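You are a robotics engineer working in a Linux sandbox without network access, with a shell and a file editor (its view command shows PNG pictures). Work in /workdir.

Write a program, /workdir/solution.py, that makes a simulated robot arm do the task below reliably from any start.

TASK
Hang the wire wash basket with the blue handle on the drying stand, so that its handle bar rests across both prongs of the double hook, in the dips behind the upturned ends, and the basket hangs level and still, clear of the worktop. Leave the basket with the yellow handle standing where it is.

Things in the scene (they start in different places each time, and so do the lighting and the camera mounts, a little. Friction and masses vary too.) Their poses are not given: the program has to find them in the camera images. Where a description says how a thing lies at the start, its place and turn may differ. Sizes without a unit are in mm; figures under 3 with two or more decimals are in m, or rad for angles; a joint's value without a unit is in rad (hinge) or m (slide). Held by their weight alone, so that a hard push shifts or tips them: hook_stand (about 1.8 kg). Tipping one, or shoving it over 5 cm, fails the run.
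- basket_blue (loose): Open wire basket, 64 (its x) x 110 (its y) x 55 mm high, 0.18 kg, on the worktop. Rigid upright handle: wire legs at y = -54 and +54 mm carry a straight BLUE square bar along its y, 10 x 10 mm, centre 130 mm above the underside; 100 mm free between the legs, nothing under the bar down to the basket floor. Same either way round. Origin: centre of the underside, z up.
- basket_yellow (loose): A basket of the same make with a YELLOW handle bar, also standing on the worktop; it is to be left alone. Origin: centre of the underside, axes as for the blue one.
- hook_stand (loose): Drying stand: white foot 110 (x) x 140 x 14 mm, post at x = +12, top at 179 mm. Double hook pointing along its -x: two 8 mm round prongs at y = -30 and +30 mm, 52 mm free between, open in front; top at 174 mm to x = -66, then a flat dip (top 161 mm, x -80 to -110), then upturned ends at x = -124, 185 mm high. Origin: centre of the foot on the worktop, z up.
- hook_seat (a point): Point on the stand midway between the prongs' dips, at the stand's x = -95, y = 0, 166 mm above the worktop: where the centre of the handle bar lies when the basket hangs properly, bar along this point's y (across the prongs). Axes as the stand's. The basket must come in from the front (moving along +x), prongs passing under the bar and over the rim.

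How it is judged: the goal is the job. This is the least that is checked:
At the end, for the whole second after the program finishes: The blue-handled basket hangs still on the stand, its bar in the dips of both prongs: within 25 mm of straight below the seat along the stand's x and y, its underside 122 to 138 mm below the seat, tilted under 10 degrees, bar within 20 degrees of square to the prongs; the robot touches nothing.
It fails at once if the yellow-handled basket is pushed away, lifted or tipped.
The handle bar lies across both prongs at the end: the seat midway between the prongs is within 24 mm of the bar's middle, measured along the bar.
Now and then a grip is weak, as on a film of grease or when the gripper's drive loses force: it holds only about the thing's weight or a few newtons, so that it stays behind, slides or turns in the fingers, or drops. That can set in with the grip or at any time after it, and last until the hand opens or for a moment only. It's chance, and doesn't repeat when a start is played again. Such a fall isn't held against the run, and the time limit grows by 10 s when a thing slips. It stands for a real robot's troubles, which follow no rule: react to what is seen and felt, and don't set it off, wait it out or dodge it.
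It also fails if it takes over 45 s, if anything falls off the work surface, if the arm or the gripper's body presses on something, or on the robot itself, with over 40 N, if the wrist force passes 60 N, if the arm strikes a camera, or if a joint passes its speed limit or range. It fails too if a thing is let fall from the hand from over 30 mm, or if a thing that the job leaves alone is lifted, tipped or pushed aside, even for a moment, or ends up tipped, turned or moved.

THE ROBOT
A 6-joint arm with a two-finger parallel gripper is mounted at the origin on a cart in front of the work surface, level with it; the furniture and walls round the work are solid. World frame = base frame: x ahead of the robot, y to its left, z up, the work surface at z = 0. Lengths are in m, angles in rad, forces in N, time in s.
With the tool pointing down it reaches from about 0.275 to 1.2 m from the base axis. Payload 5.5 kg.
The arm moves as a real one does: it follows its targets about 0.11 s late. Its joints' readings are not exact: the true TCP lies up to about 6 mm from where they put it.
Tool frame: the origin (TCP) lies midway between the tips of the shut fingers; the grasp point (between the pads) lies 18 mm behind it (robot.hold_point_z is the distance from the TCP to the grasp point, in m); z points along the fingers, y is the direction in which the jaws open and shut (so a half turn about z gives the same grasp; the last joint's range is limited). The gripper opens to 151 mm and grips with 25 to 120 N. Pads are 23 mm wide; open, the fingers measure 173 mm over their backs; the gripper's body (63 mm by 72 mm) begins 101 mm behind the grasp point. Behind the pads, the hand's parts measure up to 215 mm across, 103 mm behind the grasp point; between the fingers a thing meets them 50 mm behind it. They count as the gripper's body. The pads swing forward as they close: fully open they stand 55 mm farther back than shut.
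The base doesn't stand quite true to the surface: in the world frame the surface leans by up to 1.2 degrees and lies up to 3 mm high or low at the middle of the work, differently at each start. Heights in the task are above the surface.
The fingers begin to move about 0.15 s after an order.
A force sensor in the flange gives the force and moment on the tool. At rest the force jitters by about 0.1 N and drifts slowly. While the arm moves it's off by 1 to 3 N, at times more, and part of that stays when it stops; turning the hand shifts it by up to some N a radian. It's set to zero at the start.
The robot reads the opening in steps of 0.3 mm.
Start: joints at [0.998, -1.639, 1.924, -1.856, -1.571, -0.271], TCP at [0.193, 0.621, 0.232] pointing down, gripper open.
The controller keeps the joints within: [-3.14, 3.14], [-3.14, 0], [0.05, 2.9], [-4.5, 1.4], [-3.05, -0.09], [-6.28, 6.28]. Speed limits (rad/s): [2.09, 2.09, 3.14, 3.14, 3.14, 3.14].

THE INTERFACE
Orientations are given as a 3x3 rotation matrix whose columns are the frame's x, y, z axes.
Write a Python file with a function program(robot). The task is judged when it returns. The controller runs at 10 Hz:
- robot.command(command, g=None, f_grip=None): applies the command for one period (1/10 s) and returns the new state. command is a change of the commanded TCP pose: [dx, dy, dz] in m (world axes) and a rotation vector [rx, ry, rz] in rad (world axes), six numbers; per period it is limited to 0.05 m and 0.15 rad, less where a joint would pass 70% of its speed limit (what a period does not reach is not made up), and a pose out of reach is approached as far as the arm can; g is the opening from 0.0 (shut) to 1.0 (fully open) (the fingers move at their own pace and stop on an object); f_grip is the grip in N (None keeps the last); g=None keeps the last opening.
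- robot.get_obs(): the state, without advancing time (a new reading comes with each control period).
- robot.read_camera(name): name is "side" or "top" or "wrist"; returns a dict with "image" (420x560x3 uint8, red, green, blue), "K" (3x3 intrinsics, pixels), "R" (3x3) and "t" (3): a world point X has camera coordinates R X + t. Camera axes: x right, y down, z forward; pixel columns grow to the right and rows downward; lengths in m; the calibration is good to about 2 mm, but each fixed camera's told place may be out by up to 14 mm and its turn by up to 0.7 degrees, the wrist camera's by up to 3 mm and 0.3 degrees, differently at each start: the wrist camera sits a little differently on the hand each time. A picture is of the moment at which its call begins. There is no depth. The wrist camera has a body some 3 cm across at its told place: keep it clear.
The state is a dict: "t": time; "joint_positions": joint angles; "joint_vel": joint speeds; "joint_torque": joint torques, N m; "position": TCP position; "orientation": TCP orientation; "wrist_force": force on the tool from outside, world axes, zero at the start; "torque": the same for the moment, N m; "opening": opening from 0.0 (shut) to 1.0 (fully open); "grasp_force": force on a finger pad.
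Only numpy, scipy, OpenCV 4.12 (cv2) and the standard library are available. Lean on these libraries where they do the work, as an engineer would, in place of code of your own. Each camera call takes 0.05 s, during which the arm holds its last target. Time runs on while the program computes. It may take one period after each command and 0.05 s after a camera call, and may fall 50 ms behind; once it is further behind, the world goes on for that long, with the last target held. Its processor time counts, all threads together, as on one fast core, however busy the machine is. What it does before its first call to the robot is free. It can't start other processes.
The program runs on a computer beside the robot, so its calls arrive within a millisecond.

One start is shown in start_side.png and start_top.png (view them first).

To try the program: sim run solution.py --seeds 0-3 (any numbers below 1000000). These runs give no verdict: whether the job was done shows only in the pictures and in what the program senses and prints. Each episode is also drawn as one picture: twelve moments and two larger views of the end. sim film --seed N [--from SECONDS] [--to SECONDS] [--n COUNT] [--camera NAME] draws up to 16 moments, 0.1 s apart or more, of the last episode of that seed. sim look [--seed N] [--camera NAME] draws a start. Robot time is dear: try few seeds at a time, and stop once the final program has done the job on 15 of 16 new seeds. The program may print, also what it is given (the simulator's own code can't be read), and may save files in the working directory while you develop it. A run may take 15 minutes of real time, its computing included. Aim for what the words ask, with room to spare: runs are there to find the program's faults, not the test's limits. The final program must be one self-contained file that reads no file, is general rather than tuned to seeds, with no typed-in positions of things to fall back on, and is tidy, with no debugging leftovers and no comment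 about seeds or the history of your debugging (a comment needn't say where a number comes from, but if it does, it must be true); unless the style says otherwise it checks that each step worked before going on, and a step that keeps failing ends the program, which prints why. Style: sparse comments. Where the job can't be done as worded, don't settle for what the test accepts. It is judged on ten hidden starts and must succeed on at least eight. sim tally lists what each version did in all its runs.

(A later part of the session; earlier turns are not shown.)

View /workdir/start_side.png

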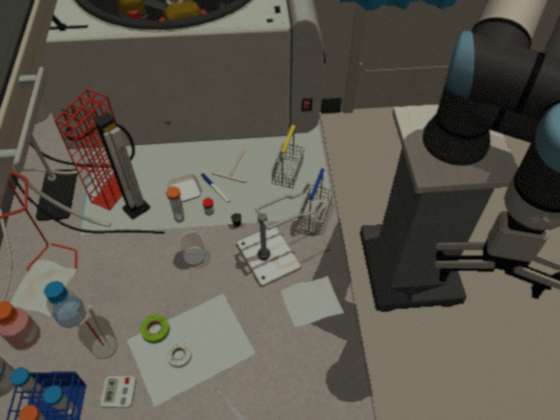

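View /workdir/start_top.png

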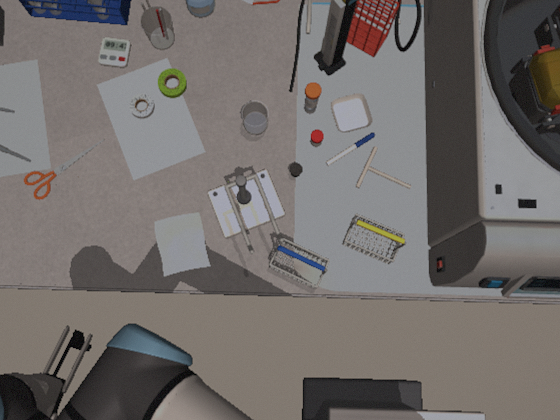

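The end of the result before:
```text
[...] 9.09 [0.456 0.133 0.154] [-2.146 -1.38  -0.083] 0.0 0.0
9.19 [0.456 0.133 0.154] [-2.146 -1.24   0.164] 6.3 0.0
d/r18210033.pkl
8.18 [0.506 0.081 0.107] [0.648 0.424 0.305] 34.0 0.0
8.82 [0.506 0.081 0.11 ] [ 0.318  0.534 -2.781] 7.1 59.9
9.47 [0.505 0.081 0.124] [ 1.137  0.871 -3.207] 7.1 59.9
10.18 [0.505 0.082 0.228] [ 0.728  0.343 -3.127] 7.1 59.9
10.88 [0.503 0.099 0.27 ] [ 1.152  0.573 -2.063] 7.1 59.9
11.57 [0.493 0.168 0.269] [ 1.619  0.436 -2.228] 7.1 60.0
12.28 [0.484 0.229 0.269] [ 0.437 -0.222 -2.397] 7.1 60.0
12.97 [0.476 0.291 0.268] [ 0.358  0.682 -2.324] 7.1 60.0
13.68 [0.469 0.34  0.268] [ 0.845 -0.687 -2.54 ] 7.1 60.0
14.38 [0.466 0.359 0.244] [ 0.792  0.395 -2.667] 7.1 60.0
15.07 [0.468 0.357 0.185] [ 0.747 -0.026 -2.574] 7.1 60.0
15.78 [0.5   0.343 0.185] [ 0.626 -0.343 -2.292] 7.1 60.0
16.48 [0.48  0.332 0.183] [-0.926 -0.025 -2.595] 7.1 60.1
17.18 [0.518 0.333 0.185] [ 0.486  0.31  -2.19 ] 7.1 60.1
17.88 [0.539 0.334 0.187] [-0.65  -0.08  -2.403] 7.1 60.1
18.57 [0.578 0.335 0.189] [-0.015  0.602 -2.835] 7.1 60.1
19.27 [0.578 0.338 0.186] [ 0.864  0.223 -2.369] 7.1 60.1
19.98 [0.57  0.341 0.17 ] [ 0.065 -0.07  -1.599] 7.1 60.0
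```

```bash
cd /workdir; python3 - <<'E'
s=open('ctl.py').read()
def rep(a,b):
    global s
    assert s.count(a)==1,a
    s=s.replace(a,b)
def between(a,b,new):
    global s
    i=s.index(a); j=s.index(b,i); s=s[:i]+new+s[j:]
between("        fits = []\n","        if share < 0.45",'''        bar, share = max((fit_bar([view], "blue", self.upright(self.blue, z), (1, 1, 0.008, 1, 0.002, 0.02), 0.04)
                          for z in heights), key=lambda fit: fit[1])
        print("DBG blue", share, to_vector(relative(self.stand, bar)))
''')
rep("def measure_blue(self):","def measure_blue(self, heights):")
rep("self.measure_blue()","self.measure_blue((SEAT[2], BAR_Z, 0.03) if attempt else (BAR_Z,))")
rep('''    def look(self, camera''','''    @property
    def grips(self):
        return self.state["grasp_force"] > GRIP / 2

    def look(self, camera''')
rep('''        arm.wait(5, 0.0)
        self.measure_grasp()
''','''        arm.wait(5, 0.0)
        if not arm.grips:
            raise Retry("the grip is weak")
        self.measure_grasp()
''')
rep("if self.measure_grasp() > 0.004:","if self.measure_grasp() > 0.004 or not arm.grips:")
rep("the basket did not come up with the hand","the grip gave way on lifting")
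rep('''        self.ticks += 1
        if self.ticks % 3 == 0 and''','''        if self.firm and not self.arm.grips:
            raise Slip
        self.ticks += 1
        if self.ticks % 3 == 0 and''')
rep("        self.ticks = 0\n","        self.ticks, self.firm = 0, False\n")
rep("        self.grasp = relative(bar, hand)\n","        self.grasp, self.firm = relative(bar, hand), self.arm.grips\n")
rep("(moved > 0.003 and done < len(path) / 3)","((moved > 0.003 or not self.firm) and done < len(path) / 3)")
open('ctl.py','w').write(s)
E
sed -i 's/play\[-1\] = \[0.006, 0.010, 1e-7, 0.1, 1e-7\]/play[-1] = [0.005, 0.010, 1e-7, 0.09, 1e-7]/' base.py
cat base.py ctl.py > core.py; cat > t6.py <<'E'
from core import *
import pickle
np.set_printoptions(precision=4,suppress=True,linewidth=150)
def hand(o):
    T=pose(o['position']);T[:3,:3]=o['orientation'];return T@np.linalg.inv(pose([0,0,-.018])@TOOL_DOWN)
for f in ('d/r18233116.pkl','d/r18210033.pkl','d/r18324659.pkl'):
    S=pickle.load(open(f,'rb'))['shots']; V=[View(c) for c in S]; v=V[0]
    T,_=search_stand(v,v.on_level([v.K[:2,2]],0)[0],.28,np.radians(np.arange(0,360,3)))
    T,_=search_stand(V[1],T[:3,3],.045,to_vector(T)[3]+np.radians(np.arange(-6,6.1,1.5))); st,sh=fit_stand([V[1]],T); print(f,sh,to_vector(st))
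    for z in (.166,.13,.03):
        b,sh=fit_bar([V[-1]],'blue',st@pose([-.09,0,z]),(1,1,.008,1,.002,.02),.04); print(z,sh,to_vector(relative(st,b)))
    g=pose([0,-.005,0],roll=.24) if '659' in f else np.eye(4)
    H=[k for k,c in enumerate(S) if .003<c['o']['opening']*.151<.012]
    for k in H[:4]+H[4::5]:
        h=hand(S[k]['o']); b,sh=fit_held_bar(V[k],h@np.linalg.inv(g)); print('  ',round(S[k]['o']['t'],1),round(sh,2),to_vector(relative(b,h)))
E
python3 t6.py
```

```text
d/r18233116.pkl 0.9466666666666667 [ 0.6226  0.3807  0.0007  0.2818 -0.0036 -0.0182]
0.166 1.0 [-0.0898 -0.0018  0.1646 -0.0809 -0.      0.0008]
0.13 0.9166666666666666 [-0.0904 -0.0056  0.1365 -0.077  -0.0002  0.0001]
0.03 0.5694444444444444 [-0.093  -0.0201  0.0315 -0.0425 -0.0001  0.0002]
   7.7 1.0 [-0.0005 -0.0006 -0.0011  0.0002 -0.      0.0061]
   8.4 1.0 [-0.0004 -0.0008  0.0096  0.0013  0.     -0.0057]
   18.0 1.0 [-0.0005 -0.0004 -0.0001 -0.0002 -0.0001  0.0075]
   18.7 1.0 [-0.0005 -0.0005 -0.0003  0.0001 -0.      0.0047]
   19.0 1.0 [-0.0004 -0.0006  0.0065 -0.0001 -0.0001  0.0014]
   20.8 1.0 [-0.0022  0.0039 -0.0011 -0.0072 -0.      0.0054]
   22.5 1.0 [-0.001   0.0021 -0.0008 -0.0024  0.      0.0012]
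   24.3 1.0 [ 0.0011 -0.0006 -0.0006  0.0029  0.      0.0025]
d/r18210033.pkl 0.8766666666666667 [ 0.6529  0.371  -0.0029  0.4013 -0.0025 -0.0065]
0.166 1.0 [-0.0906  0.0036  0.164   0.0169  0.     -0.0005]
0.13 0.9444444444444444 [-0.0907 -0.0002  0.1365  0.0241 -0.0001 -0.0013]
0.03 0.5972222222222222 [-0.0922 -0.0266  0.0262  0.0614 -0.0001  0.0033]
   8.6 1.0 [-0.0009 -0.0009 -0.0037 -0.0014  0.      0.0091]
   9.3 1.0 [-0.0009 -0.0009 -0.0036 -0.0018  0.      0.009 ]
   9.6 1.0 [-0.001  -0.0011  0.0028 -0.0012  0.      0.0023]
   10.0 1.0 [-0.0009 -0.0011  0.0059 -0.0012  0.      0.0021]
   10.3 1.0 [-0.001  -0.001   0.0037 -0.0014  0.      0.0049]
   12.1 0.98 [ 0.0032  0.002  -0.0038 -0.0189  0.0001  0.0067]
   13.8 1.0 [ 0.0001  0.0022 -0.0042 -0.0144  0.      0.0023]
   15.6 1.0 [ 0.0004 -0.0034 -0.0049  0.0014  0.0001  0.0021]
   17.3 1.0 [ 0.0006 -0.002  -0.0049  0.0042 -0.      0.006 ]
   19.1 1.0 [-0.0011 -0.0005 -0.0045 -0.0041  0.      0.0042]
d/r18324659.pkl 0.92 [ 0.6163  0.3523 -0.0054  0.1412 -0.0049 -0.009 ]
0.166 1.0 [-0.0889  0.0051  0.1669 -0.0241 -0.0001  0.0015]
0.13 0.7916666666666666 [-0.0894  0.0015  0.1367 -0.0215 -0.0001 -0.0001]
0.03 0.4166666666666667 [-0.0933 -0.0287  0.0307  0.0286 -0.      0.0006]
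   8.7 1.0 [-0.0003 -0.0058  0.0007 -0.0022  0.      0.239 ]
   9.4 1.0 [-0.0003 -0.0059  0.0006 -0.0025  0.      0.2392]
   9.7 1.0 [-0.0029 -0.0068  0.0006 -0.0025  0.      0.2394]
   10.1 1.0 [-0.0055 -0.0078  0.0004 -0.0019  0.0001  0.2397]
   10.4 1.0 [-0.0004 -0.0058  0.0047 -0.0019  0.0001  0.2378]
   12.2 0.96 [ 0.0008 -0.0061  0.0008  0.0295 -0.0002  0.2463]
   13.9 1.0 [ 0.0007 -0.0055 -0.0023 -0.0015  0.0001  0.2396]
```

```bash
cd /workdir; python3 - <<'E'
s=open('ctl.py').read()
def rep(a,b):
    global s
    assert s.count(a)==1,a
    s=s.replace(a,b)
rep("        self.progress = 0\n","        self.mount = relative(self.look().pose, self.hand)\n        self.progress = 0\n")
rep("        view, hand = self.arm.look(), self.arm.hand\n","        view = self.arm.look()\n        hand = view.pose @ self.arm.mount\n")
open('ctl.py','w').write(s)
s=open('base.py').read()
rep("        self.eye = -self.R.T @ self.t\n","        self.eye = -self.R.T @ self.t\n        self.pose = pose(self.eye)\n        self.pose[:3, :3] = self.R.T\n")
open('base.py','w').write(s)
E
cat base.py ctl.py wrap.py > dev.py; sim run dev.py --seeds 20,14,2,94
```

```text
seed 20: ran (21.34 s, 0.89 s of it while the program computed)
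  peaks (forces smoothed over 0.04 s; joint_speed as a share of its limit): {'wrist_N': 6.14, 'joint_speed': 0.3}
  printed:
    DBG yellow 1.0 [-0.1793 -0.0098  0.1299 -0.3691  0.      0.0002]
    DBG blue 1.0 [-0.2289 -0.1948  0.1251  0.0148  0.0001  0.0008]
    DBG plan 5.5083 [0. 0. 0. 0. 0. 0.] [[-0.2289 -0.1948  0.1371  0.0148  0.    ]
     [-0.2289 -0.2198  0.1371  0.0148  0.    ]
     [-0.2289 -0.2198  0.1956  0.0148  0.    ]
     [-0.1673 -0.1216  0.1956 -0.1284 -0.4838]
     [-0.1656 -0.0652  0.1898 -0.1351 -0.495 ]
     [-0.16   -0.0059  0.1878 -0.142  -0.5466]
     [-0.1426  0.0035  0.1965 -0.1152 -0.4117]
     [-0.1208  0.0015  0.2042 -0.1018 -0.2652]
     [-0.0955 -0.0001  0.2013 -0.1015 -0.1518]
     [-0.09   -0.0022  0.178  -0.09   -0.    ]
     [-0.09   -0.0022  0.166  -0.09   -0.    ]] 0.00861332193017006
    DBG held 8.05 1.0 0.006849071618037135 [-0.0005 -0.0007 -0.0016 -0.0004 -0.      0.0044]
    DBG held 8.7 1.0 0.006849071618037135 [-0.0005 -0.0008 -0.0017  0.0003 -0.      0.0064]
    DBG held 15.55 1.0 0.006849071618037135 [-0.0005 -0.0009 -0.0017  0.0002 -0.      0.0096]
    DBG touch True [-0.0898 -0.002   0.1639 -0.09   -0.0005  0.    ]
    DBG blue 1.0 [-0.0906 -0.0027  0.1624 -0.09   -0.      0.0016]
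    The blue basket hangs in both dips.
    d/r18655347.pkl
seed 14: ran (25.19 s, 1.04 s of it while the program computed)
  peaks (forces smoothed over 0.04 s; joint_speed as a share of its limit): {'wrist_N': 7.11, 'joint_speed': 0.43}
  printed:
    DBG yellow 1.0 [-0.1813 -0.0826  0.1315 -0.9717 -0.0001 -0.0004]
    DBG blue 1.0 [-0.2484 -0.2105  0.1275  1.2691  0.     -0.0024]
    DBG plan 6.1583 [0. 0. 0. 0. 0. 0.] [[-0.2484 -0.2105  0.1395  1.2691  0.    ]
     [-0.2484 -0.2105  0.29    1.2691  0.    ]
     [-0.1729  0.0324  0.29   -0.2438  0.0798]
     [-0.1729  0.0324  0.2148 -0.2438  0.0798]
     [-0.1543  0.0329  0.2156 -0.2585  0.0847]
     [-0.1395  0.0213  0.218  -0.3064  0.0992]
     [-0.0848 -0.0001  0.213  -0.3134 -0.1782]
     [-0.0794  0.0018  0.2029 -0.1439 -0.1012]
     [-0.09    0.0038  0.178   0.0196 -0.    ]
     [-0.09    0.0038  0.166   0.0196 -0.    ]] 0.003585889469832182
    DBG held 8.9167 1.0 0.007134449602122016 [-0.001  -0.0009 -0.0036 -0.0017  0.      0.009 ]
    DBG held 9.5667 1.0 0.007134449602122016 [-0.001  -0.0008 -0.0033 -0.0018  0.      0.0147]
    DBG held 19.9167 1.0 0.007134449602122016 [-0.001  -0.001  -0.0036 -0.0005  0.      0.0142]
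    DBG touch True [-0.0898  0.0038  0.1668  0.0196 -0.0006 -0.0001]
    DBG blue 1.0 [-0.0902  0.0044  0.164   0.0116  0.0001 -0.0015]
    The blue basket hangs in both dips.
    d/r18681821.pkl
seed 2: ran (23.27 s, 0.42 s of it while the program computed)
  peaks (forces smoothed over 0.04 s; joint_speed as a share of its limit): {'wrist_N': 27.64, 'joint_speed': 0.31}
  printed:
    DBG yellow 1.0 [-0.1563 -0.299   0.132  -0.757  -0.     -0.0004]
    DBG blue 1.0 [-0.1479 -0.0355  0.1315  1.1811  0.      0.0003]
    DBG plan 6.3917 [ 0.    0.    0.    0.    0.   -0.24] [[-0.1479 -0.0355  0.1435  1.1811  0.    ]
     [-0.1695 -0.048   0.1435  1.1811  0.    ]
     [-0.1695 -0.048   0.2076  1.1811  0.    ]
     [-0.1728 -0.0008  0.2076  0.0186  0.0069]
     [-0.1535 -0.0007  0.2077  0.0197  0.0056]
     [-0.1343 -0.0005  0.2079  0.0213  0.0055]
     [-0.1149 -0.0002  0.2085  0.0221  0.0065]
     [-0.0958  0.0011  0.2016  0.0221  0.005 ]
     [-0.09   -0.0009  0.178   0.0089  0.    ]
     [-0.09   -0.0009  0.166   0.0089  0.    ]] 0.006344983819872141
    DBG held 8.975 0.9583333333333334 0.006849071618037135 [-0.0011 -0.001  -0.0038  0.0028  0.     -0.2546]
    DBG held 9.625 0.9583333333333334 0.006849071618037135 [-0.0012 -0.0019 -0.0052  0.0027  0.0001 -0.2705]
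    DBG held 15.075 0.9375 0.006849071618037135 [-0.0011 -0.0031 -0.0065  0.0021  0.0001 -0.2891]
    Trying again: the hand met something.
    DBG yellow 0.8888888888888888 [-0.156  -0.2992  0.1312 -0.7533 -0.     -0.0002]
    DBG blue 1.0 [-0.0888 -0.003   0.1699 -0.0044 -0.0001  0.0003]
    The blue basket hangs in both dips.
    d/r18692350.pkl
seed 94: ran (6.87 s, 0.62 s of it while the program computed)
  peaks (forces smoothed over 0.04 s; joint_speed as a share of its limit): {'wrist_N': 1.2, 'joint_speed': 0.29}
  printed:
    DBG yellow 1.0 [-0.1411 -0.0942  0.1301 -0.0279  0.      0.0001]
    DBG blue 1.0 [-0.1577 -0.2584  0.1295  0.0998 -0.0001  0.0012]
    Stopped: the yellow basket leaves no room to hang the blue one.
    d/r18574329.pkl
seed 2 drawn, picture: /workdir/pics/film_11_2.png
seed 14 drawn, picture: /workdir/pics/film_11_14.png
seed 20 drawn, picture: /workdir/pics/film_11_20.png
seed 94 drawn, picture: /workdir/pics/film_11_94.png
4 run
```

```bash
cd /workdir; sim tally; sim film --seed 14 --from 14.5 --to 22 --n 12 --camera wrist; sim film --seed 20 --from 10 --to 17 --n 12 --camera side; ls -t pics | head -3
```

View /workdir/pics/film_11_2.png

```text
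version 1, probe.py: 1 runs, on seeds 1; peak wrist force 0 N, highest fall 0 mm, largest shift of a thing to be left alone 0 mm
version 2, probe.py: 2 runs, on seeds 2,5; peak wrist force 1 N, highest fall 0 mm, largest shift of a thing to be left alone 0 mm
version 3, dev.py: 1 runs, on seeds 10; peak wrist force 13 N, highest fall 0 mm, largest shift of a thing to be left alone 0 mm
version 4, dev.py: 3 runs, on seeds 14,20,47; peak wrist force 9 N, highest fall 0 mm, largest shift of a thing to be left alone 0 mm
version 5, dev.py: 4 runs, on seeds 2,14,20,94; peak wrist force 28 N, highest fall 0 mm, largest shift of a thing to be left alone 0 mm
The program as it stands hasn't run.
picture: /workdir/pics/part_0_14.png
picture: /workdir/pics/part_1_20.png
part_1_20.png
part_0_14.png
film_11_94.png
```

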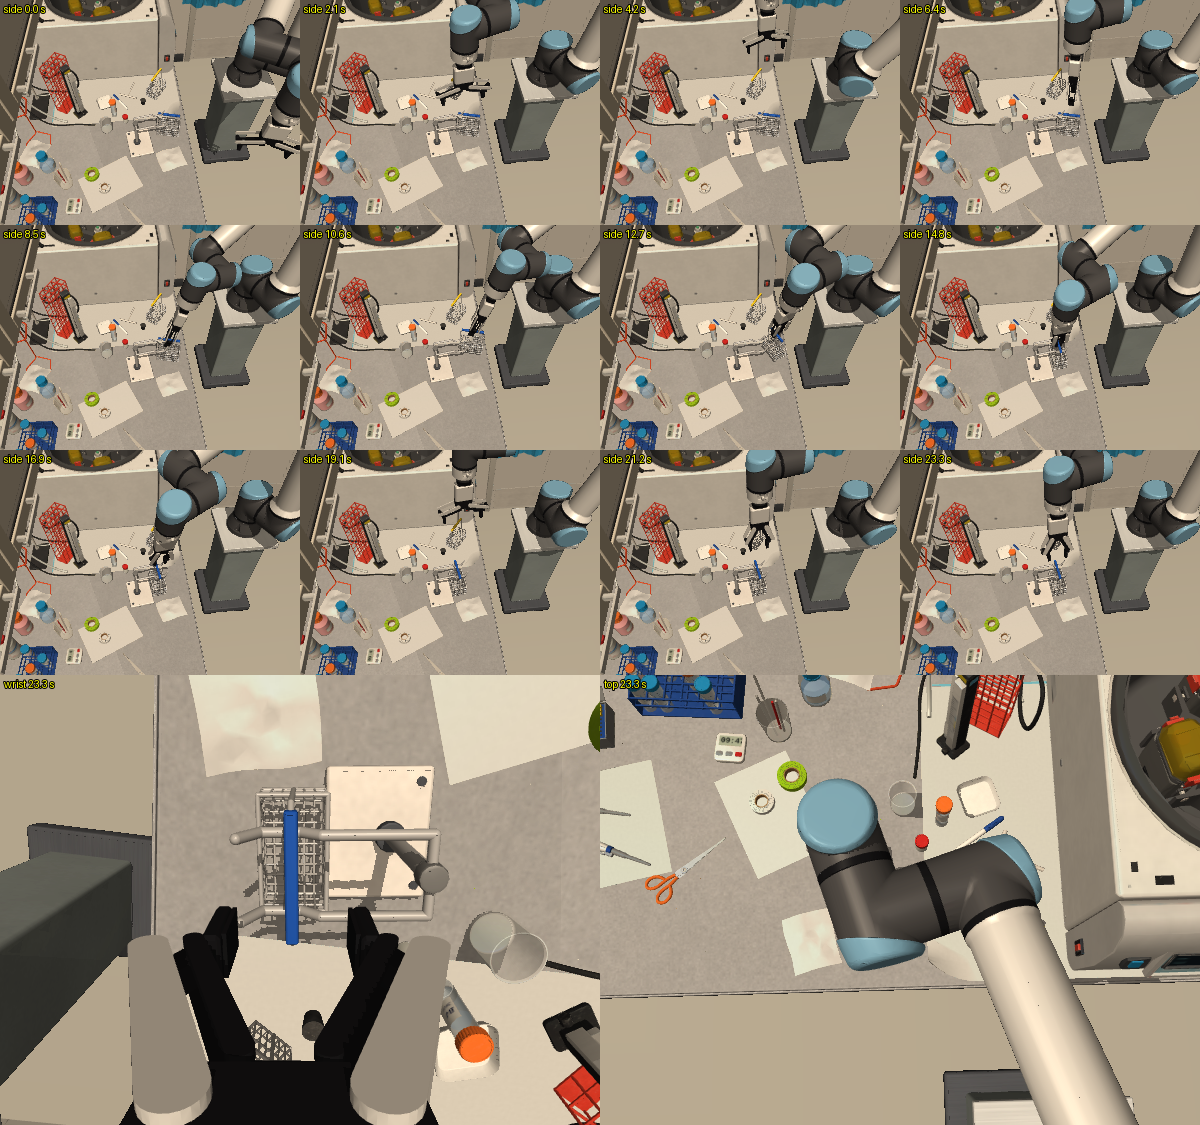

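View /workdir/pics/part_0_14.png

View /workdir/pics/part_1_20.png

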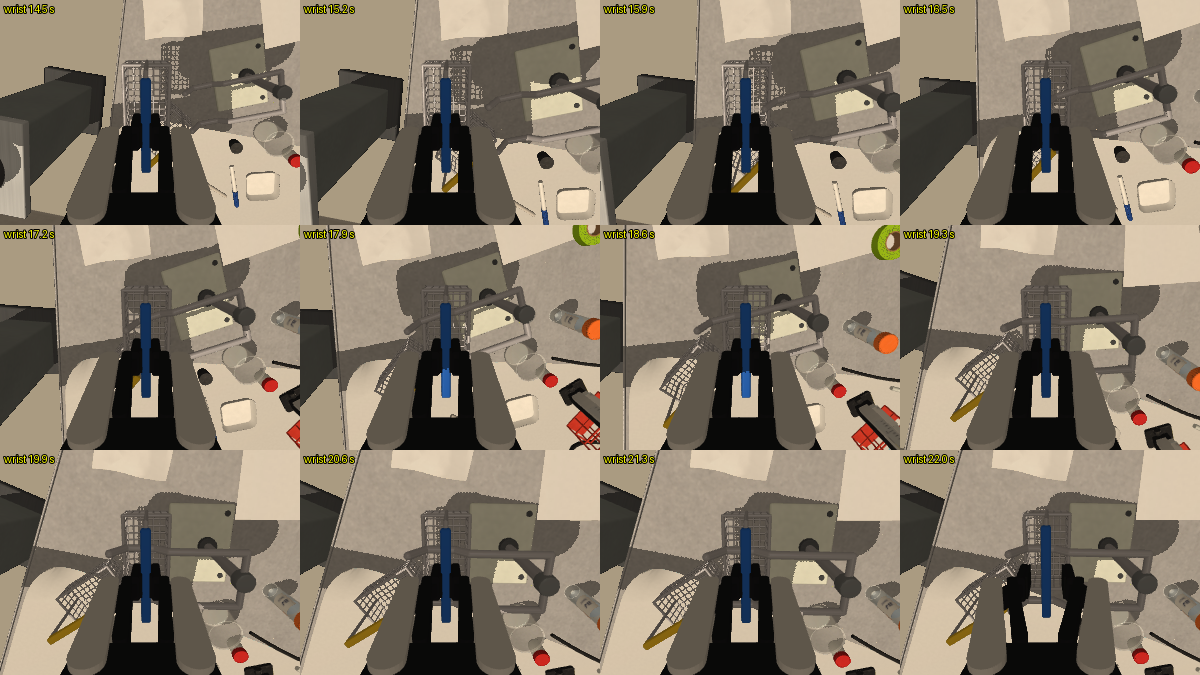

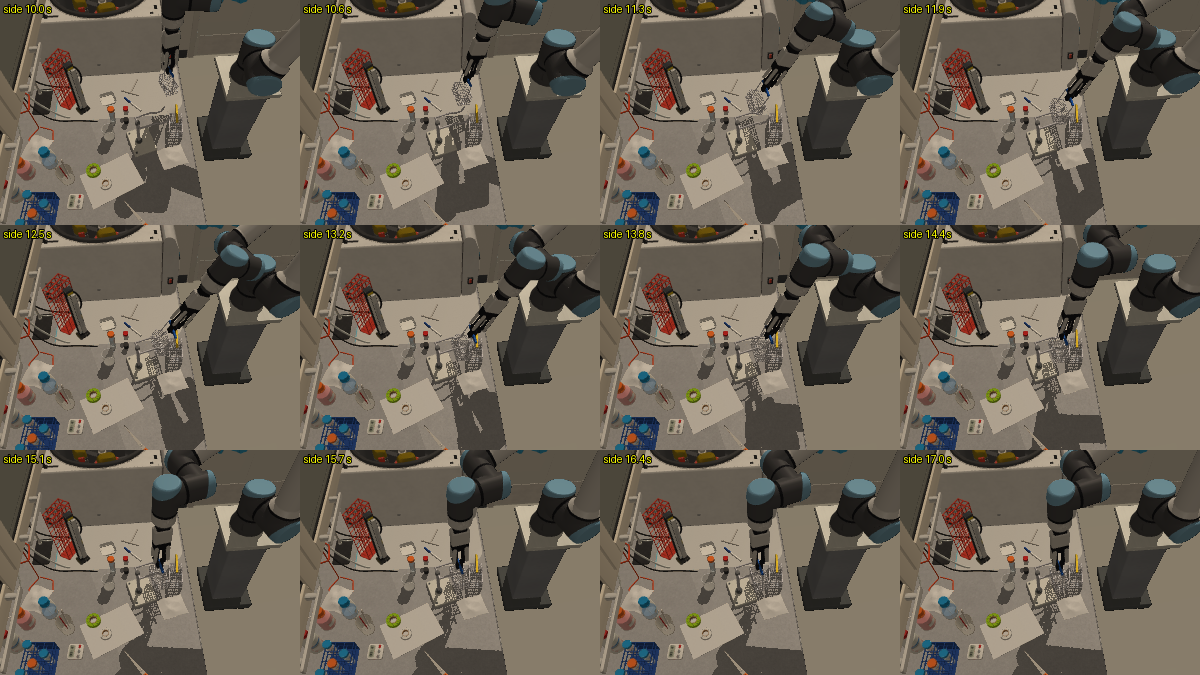

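```bash
cd /workdir; python3 - <<'E'
import pickle,numpy as np
np.set_printoptions(precision=2,suppress=True)
q=np.array([o['joint_positions'] for o in pickle.load(open('d/r18655347.pkl','rb'))['obs']]); print(q.min(0),q.max(0))
def rep(a,b):
    global s
    assert s.count(a)==1,a
    s=s.replace(a,b)
s=open('base.py').read()
rep('''def fit_held_bar(view, guess):
    return fit_outline([view], [-view.tint("blue")], lambda eye: bar_outline(eye, True), guess, guess,
                       (0.003, 0.01, 0.008, 0.01, 0.002, 0.03), reaches''','''def fit_held_bar(view, guess):
    return fit_outline([view], [-view.tint("blue")], lambda eye: bar_outline(eye, True), guess, guess,
                       (0.003, 0.01, 0.008, 0.01, 0.002, 0.004), reaches''')
rep("stiffness[-1] = [25, 15, 1, 4, 1]","stiffness[-1] = [90, 20, 1, 5, 1]")
rep("[0.04, 0.05, 0.016, 0.35, 0.35]","[0.04, 0.05, 0.016, 0.35, 0.25]")
rep("[-0.150, 0.55 * side, 0.202, 0, -0.3],","[-0.150, 0.55 * side, 0.202, 0, -0.25],")
rep("0.201, 0, -0.35], [-0.132, 0, 0.202, 0, -0.3]","0.201, 0, -0.25], [-0.132, 0, 0.202, 0, -0.25]")
rep("(0.125, -0.152, -0.3), (-0.125, -0.152, -0.3)","(0.125, -0.152, -0.25), (-0.125, -0.152, -0.25)")
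open('base.py','w').write(s)
s=open('ctl.py').read()
rep("pose([0, 0, 0.005]) @ to_pose(bar)","pose([0, 0, 0.008]) @ to_pose(bar)")
rep("touch_down(0.013)","touch_down(0.016)")
rep("askew = abs(self.grasp[1, 3]) > 0.009 or abs(to_vector(self.grasp)[5]) > 0.35","askew = abs(self.grasp[1, 3]) > 0.009")
open('ctl.py','w').write(s)
s=open('wrap.py').read()
rep("            o=robot.command(c,g=g,f_grip=f_grip); log","""            st=log.setdefault('st',{'n':-1})
            last=log['obs'][-1] if log['obs'] else None
            if st['n']<0 and last and last['grasp_force']>30 and INJECT(last): st['n']=0; print('INJECT',last['t'],last['position'])
            if 0<=st['n']<5:
                g=0.13 if st['n']<3 else 0.0; st['n']+=1
                o=dict(robot.command(c,g=g,f_grip=f_grip))
                if st['n']>1: o['opening']=0.0; o['grasp_force']=0.0
                log['obs'].append(o); return o
            o=robot.command(c,g=g,f_grip=f_grip); log""")
open('wrap.py','w').write(s)
E
cat base.py ctl.py > core.py; OMP_NUM_THREADS=1 python3 t3.py | cut -c1-170 | head -32
run(){ (cat base.py ctl.py wrap.py; echo "INJECT=lambda o: $2") > dev.py; sim run dev.py --seeds $1 | grep -v '^     \['; }
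run 10 "o['position'][1]>0.27"; run 15 "o['position'][2]>0.26 and o['position'][1]>0.36"; run 24 "o['position'][1]>0.3 and o['position'][0]>0.53"
```

```text
[-0.14 -2.08  1.85 -2.66 -1.72 -2.01] [ 1.   -1.6   2.51 -1.75 -1.51 -0.27]
14 [-0.18  -0.088 -0.97 ] g[0. 0.] entry[-0.176  0.024  0.214 -0.166  0.042] seat[-0.09   0.002  0.061] 5.9/11.1 L0.21 t1.6 n4 z0.29 16.3 t2.4
19 [-0.17  -0.096 -0.502] g[0. 0.] entry[-0.172  0.032  0.213 -0.234  0.02 ] seat[-0.09   0.006 -0.019] 3.2/7.6 L0.24 t1.7 n5 z0.29 8.9 t2.6
20 [-0.184 -0.015 -0.372] g[0. 0.] entry[-0.167 -0.122  0.196 -0.126 -0.471] seat[-0.09  -0.001 -0.07 ] 9.6/11.8 L0.29 t2.2 n4 z0.20 19.3 t2.3
21 [-0.135 -0.059 -0.137] g[0. 0.]the yellow basket leaves no room to hang the blue one
22 [-0.171 -0.098 -1.108] g[0. 0.] entry[-0.174  0.001  0.207  0.039 -0.002] seat[-0.09   0.003  0.09 ] 9.1/9.8 L0.15 t0.3 n5 z0.29 8.4 t1.2
23 [-0.196 -0.267 -0.345] g[0.   0.12] entry[-0.175 -0.     0.207 -0.006 -0.   ] seat[-0.094  0.001 -0.012] 9.8/9.8 L0.11 t0.2 n4 z0.21 12.2 t0.3
26 [-0.155 -0.112 -0.238] g[0. 0.] entry[-0.175  0.019  0.212 -0.172  0.003] seat[-0.09   0.003 -0.09 ] 8.4/9.1 L0.17 t0.4 n4 z0.29 10.9 t1.2
32 [-0.176 -0.098 -0.361] g[0. 0.] entry[-0.194  0.059  0.197  0.155 -0.156] seat[-0.09   0.005 -0.09 ] 7.8/7.8 L0.31 t0.8 n5 z0.29 9.7 t1.3
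34 [-0.191 -0.065 -0.515] g[0. 0.] entry[-0.196  0.074  0.195  0.143 -0.163] seat[-0.091  0.001  0.054] 10.6/12.0 L0.30 t0.9 n5 z0.29 9.0 t1.5
39 [-0.161 -0.11  -0.154] g[0. 0.] entry[-0.173  0.023  0.213 -0.252  0.044] seat[-0.09   0.004 -0.09 ] 8.5/8.5 L0.17 t0.6 n4 z0.29 10.1 t1.4
41 [-0.157 -0.107  0.001] g[0. 0.] entry[-0.169  0.026  0.214 -0.292  0.08 ] seat[-0.09   0.003  0.09 ] 5.5/5.5 L0.23 t0.4 n5 z0.29 10.9 t1.1
45 [-0.136  0.065 -0.123] g[0. 0.]the yellow basket leaves no room to hang the blue one
47 [-0.13  -0.266  0.136] g[-0.005  0.24 ] entry[-0.172  0.003  0.209 -0.006  0.009] seat[-0.09   0.006 -0.001] 6.1/6.1 L0.12 t0.3 n4 z0.21 3.7 t0.4
48 [-0.176 -0.107 -1.182] g[0. 0.] entry[-0.174  0.002  0.207  0.025 -0.004] seat[-0.092  0.001  0.047] 11.7/12.0 L0.12 t0.2 n5 z0.29 11.8 t0.8
55 [-0.191 -0.031 -0.294] g[0. 0.] entry[-0.178  0.106  0.197  0.153 -0.25 ] seat[-0.095  0.     0.006] 10.4/11.9 L0.31 t1.0 n4 z0.34 23.5 t1.2
57 [-0.152 -0.009 -0.105] g[0. 0.]the yellow basket leaves no room to hang the blue one
59 [-0.169 -0.052  0.104] g[0. 0.] entry[-0.187  0.093  0.202  0.157 -0.19 ] seat[-0.092  0.001  0.054] 10.5/12.0 L0.30 t0.9 n4 z0.34 11.9 t1.6
61 [-0.136  0.048 -0.044] g[0. 0.]the yellow basket leaves no room to hang the blue one
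64 [-0.158 -0.11  -0.286] g[0. 0.] entry[-0.173  0.02   0.214 -0.25   0.041] seat[-0.09   0.003 -0.09 ] 8.2/9.1 L0.17 t0.5 n5 z0.29 11.3 t1.1
66 [-0.188 -0.081 -0.776] g[0. 0.] entry[-0.197  0.086  0.198  0.194 -0.209] seat[-0.09   0.004  0.007] 8.5/10.0 L0.32 t1.9 n4 z0.34 9.7 t2.7
74 [-0.132 -0.039 -0.017] g[0. 0.]the yellow basket leaves no room to hang the blue one
76 [-0.129 -0.13  -0.76 ] g[0. 0.] entry[-0.175  0.002  0.207 -0.001  0.   ] seat[-0.095  0.002 -0.002] 10.2/10.2 L0.11 t0.3 n5 z0.21 21.0 t0.3
78 [-0.252 -0.268 -0.902] g[0.   0.12] entry[-0.175 -0.     0.207 -0.006 -0.   ] seat[-0.094  0.001 -0.012] 9.8/9.8 L0.11 t0.2 n4 z0.21 15.9 t0.3
84 [-0.188 -0.052 -0.678] g[0. 0.] entry[-0.194  0.084  0.197  0.29  -0.216] seat[-0.09   0.002  0.09 ] 6.6/7.7 L0.32 t2.4 n4 z0.34 12.2 t3.2
87 [-0.155 -0.11  -1.234] g[0. 0.] entry[-0.173  0.002  0.209 -0.044  0.016] seat[-0.09   0.004 -0.058] 8.8/8.8 L0.12 t0.3 n5 z0.29 11.6 t0.8
90 [-0.2   -0.061 -0.159] g[0. 0.] entry[-0.182  0.08   0.208  0.022 -0.067] seat[-0.095  0.     0.001] 11.2/12.0 L0.24 t0.7 n4 z0.29 12.2 t1.7
91 [-0.131 -0.055  0.027] g[0. 0.]the yellow basket leaves no room to hang the blue one
94 [-0.145 -0.096 -0.04 ] g[0. 0.]the yellow basket leaves no room to hang the blue one
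99 [-0.205 -0.091 -1.023] g[0. 0.] entry[-0.176  0.012  0.21  -0.086 -0.016] seat[-0.095 -0.    -0.013] 10.5/11.9 L0.14 t0.7 n4 z0.29 11.7 t1.4
120 [-0.179 -0.01  -0.371] g[0. 0.] entry[-0.169 -0.12   0.196 -0.173 -0.472] seat[-0.09  -0.002 -0.09 ] 8.5/8.5 L0.30 t1.6 n4 z0.20 20.5 t1.7
[[-0.169 -0.12   0.196 -0.173 -0.472]
 [-0.167 -0.064  0.191 -0.182 -0.486]
seed 10: ran (19.34 s, 0.34 s of it while the program computed)
  peaks (forces smoothed over 0.04 s; joint_speed as a share of its limit): {'wrist_N': 4.8, 'joint_speed': 0.3}
  printed:
    DBG yellow 1.0 [-0.1885 -0.3191  0.1309 -0.5649 -0.     -0.0003]
    DBG blue 1.0 [-0.1035 -0.1869  0.1281  0.1366  0.      0.0004]
    DBG plan 5.8833 [0. 0. 0. 0. 0. 0.] [[-0.1035 -0.1869  0.1401  0.1366  0.    ]
    DBG held 7.9917 0.9791666666666666 0.006849071618037135 [ 0.0016  0.0001  0.0004 -0.0001 -0.      0.0001]
    DBG held 8.6417 1.0 0.006849071618037135 [ 0.0016  0.0002  0.0005 -0.0001  0.      0.0001]
    INJECT 10.9917 [0.4519 0.2716 0.1909]
    DBG held 11.4417 0.0 0.0 [ 0.0016  0.0002  0.0005 -0.0001  0.      0.0001]
    Trying again: the bar is not in the fingers.
    DBG yellow 1.0 [-0.1884 -0.3192  0.1311 -0.5674 -0.     -0.0003]
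    DBG blue 0.9166666666666666 [-0.031  -0.0564  0.027  -0.4312 -0.      0.0001]
    Stopped: the blue basket has tipped over or is caught, and cannot be picked up by its bar.
    d/r19024288.pkl
seed 10 drawn, picture: /workdir/pics/film_12_10.png
1 run
seed 15: ran (18.65 s, 0.5 s of it while the program computed)
  peaks (forces smoothed over 0.04 s; joint_speed as a share of its limit): {'wrist_N': 4.3, 'joint_speed': 0.27}
  printed:
    DBG yellow 1.0 [-0.1576 -0.1433  0.1314  0.4787 -0.0001 -0.0006]
    DBG blue 1.0 [-0.096  -0.2938  0.1315 -0.2242  0.     -0.0013]
    DBG plan 5.1833 [0. 0. 0. 0. 0. 0.] [[-0.096  -0.2938  0.1435 -0.2242  0.    ]
    DBG held 7.425 1.0 0.006563693633952255 [ 0.0022 -0.0011 -0.0014  0.0012 -0.      0.0001]
    DBG held 8.075 1.0 0.006563693633952255 [ 0.0023 -0.001  -0.0013  0.0032  0.      0.0001]
    INJECT 12.175 [0.4071 0.3683 0.266 ]
    DBG held 12.625 0.0 0.0 [ 0.0023 -0.001  -0.0013  0.0032  0.      0.0001]
    Trying again: the bar is not in the fingers.
    DBG yellow 1.0 [-0.1573 -0.1435  0.1305  0.4794 -0.0001 -0.0001]
    DBG blue 0.9444444444444444 [-0.0018 -0.0017  0.0277 -0.2649 -0.0001 -0.0001]
    Stopped: the blue basket has tipped over or is caught, and cannot be picked up by its bar.
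    d/r19206045.pkl
seed 15 drawn, picture: /workdir/pics/film_13_15.png
1 run
seed 24: ran (19.36 s, 0.41 s of it while the program computed)
  peaks (forces smoothed over 0.04 s; joint_speed as a share of its limit): {'wrist_N': 7.86, 'joint_speed': 0.31}
  printed:
    DBG yellow 1.0 [-0.2058 -0.2881  0.1311 -0.5893 -0.0001 -0.0004]
    DBG blue 1.0 [-0.1023 -0.1726  0.1304 -0.3121  0.     -0.0014]
    DBG plan 5.95 [0. 0. 0. 0. 0. 0.] [[-0.1023 -0.1726  0.1424 -0.3121  0.    ]
    DBG held 8.1667 0.9791666666666666 0.006849071618037135 [ 0.0018 -0.0001 -0.0011  0.0026  0.0001 -0.0001]
    DBG held 8.8167 1.0 0.006849071618037135 [ 0.0019 -0.0001 -0.0011  0.0021  0.0002 -0.0002]
    DBG held 13.3667 0.9791666666666666 0.006849071618037135 [ 0.002  -0.0001 -0.0012  0.0003  0.0002 -0.0003]
    INJECT 15.0167 [0.5301 0.3595 0.1454]
    DBG touch True [-0.0948 -0.0001  0.1671  0.     -0.0007  0.    ]
    DBG blue 1.0 [-0.0948  0.0001  0.166  -0.001  -0.0001  0.0009]
    The blue basket hangs in both dips.
    d/r19362475.pkl
seed 24 drawn, picture: /workdir/pics/film_14_24.png
1 run
```

View /workdir/pics/film_12_10.png

View /workdir/pics/film_13_15.png

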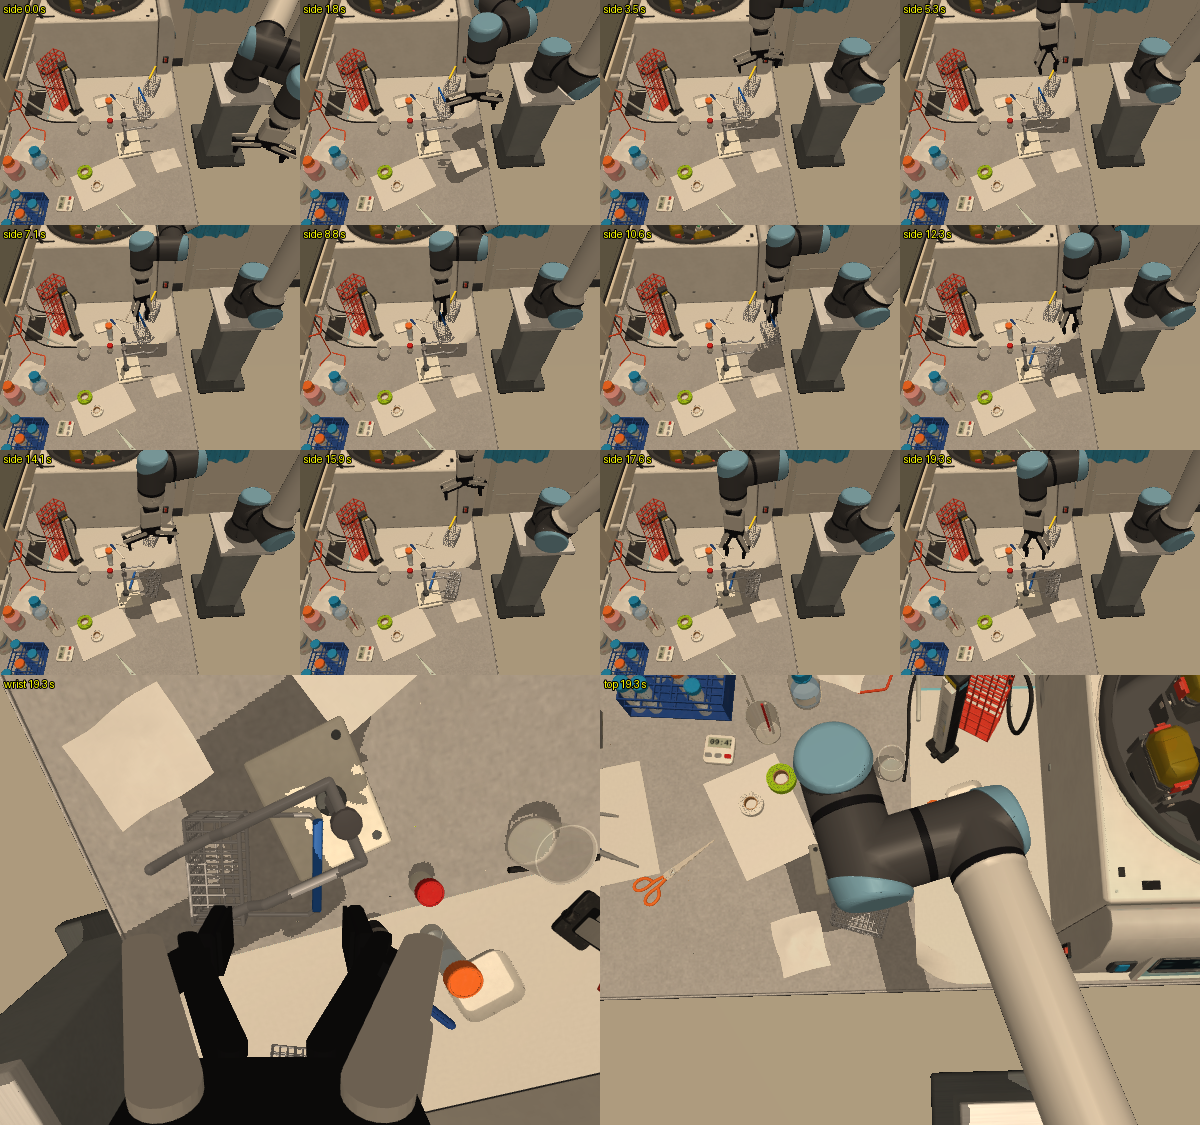

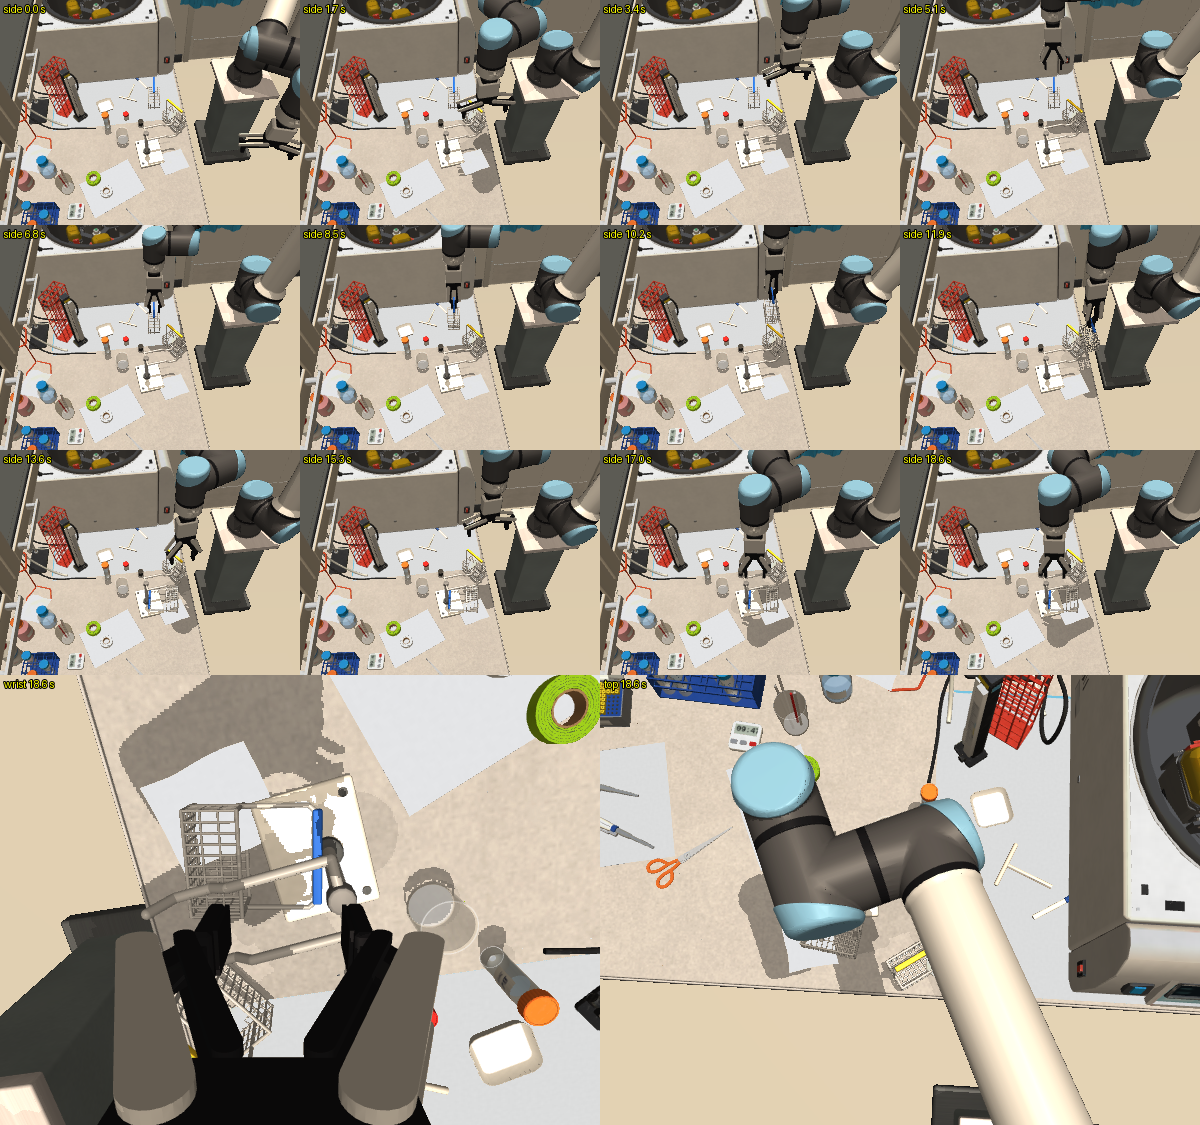

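```bash
cd /workdir; sim film --seed 10 --from 11.0 --to 12.1 --n 12 --camera wrist
```

View /workdir/pics/part_2_10.png

```text
picture: /workdir/pics/part_2_10.png
```

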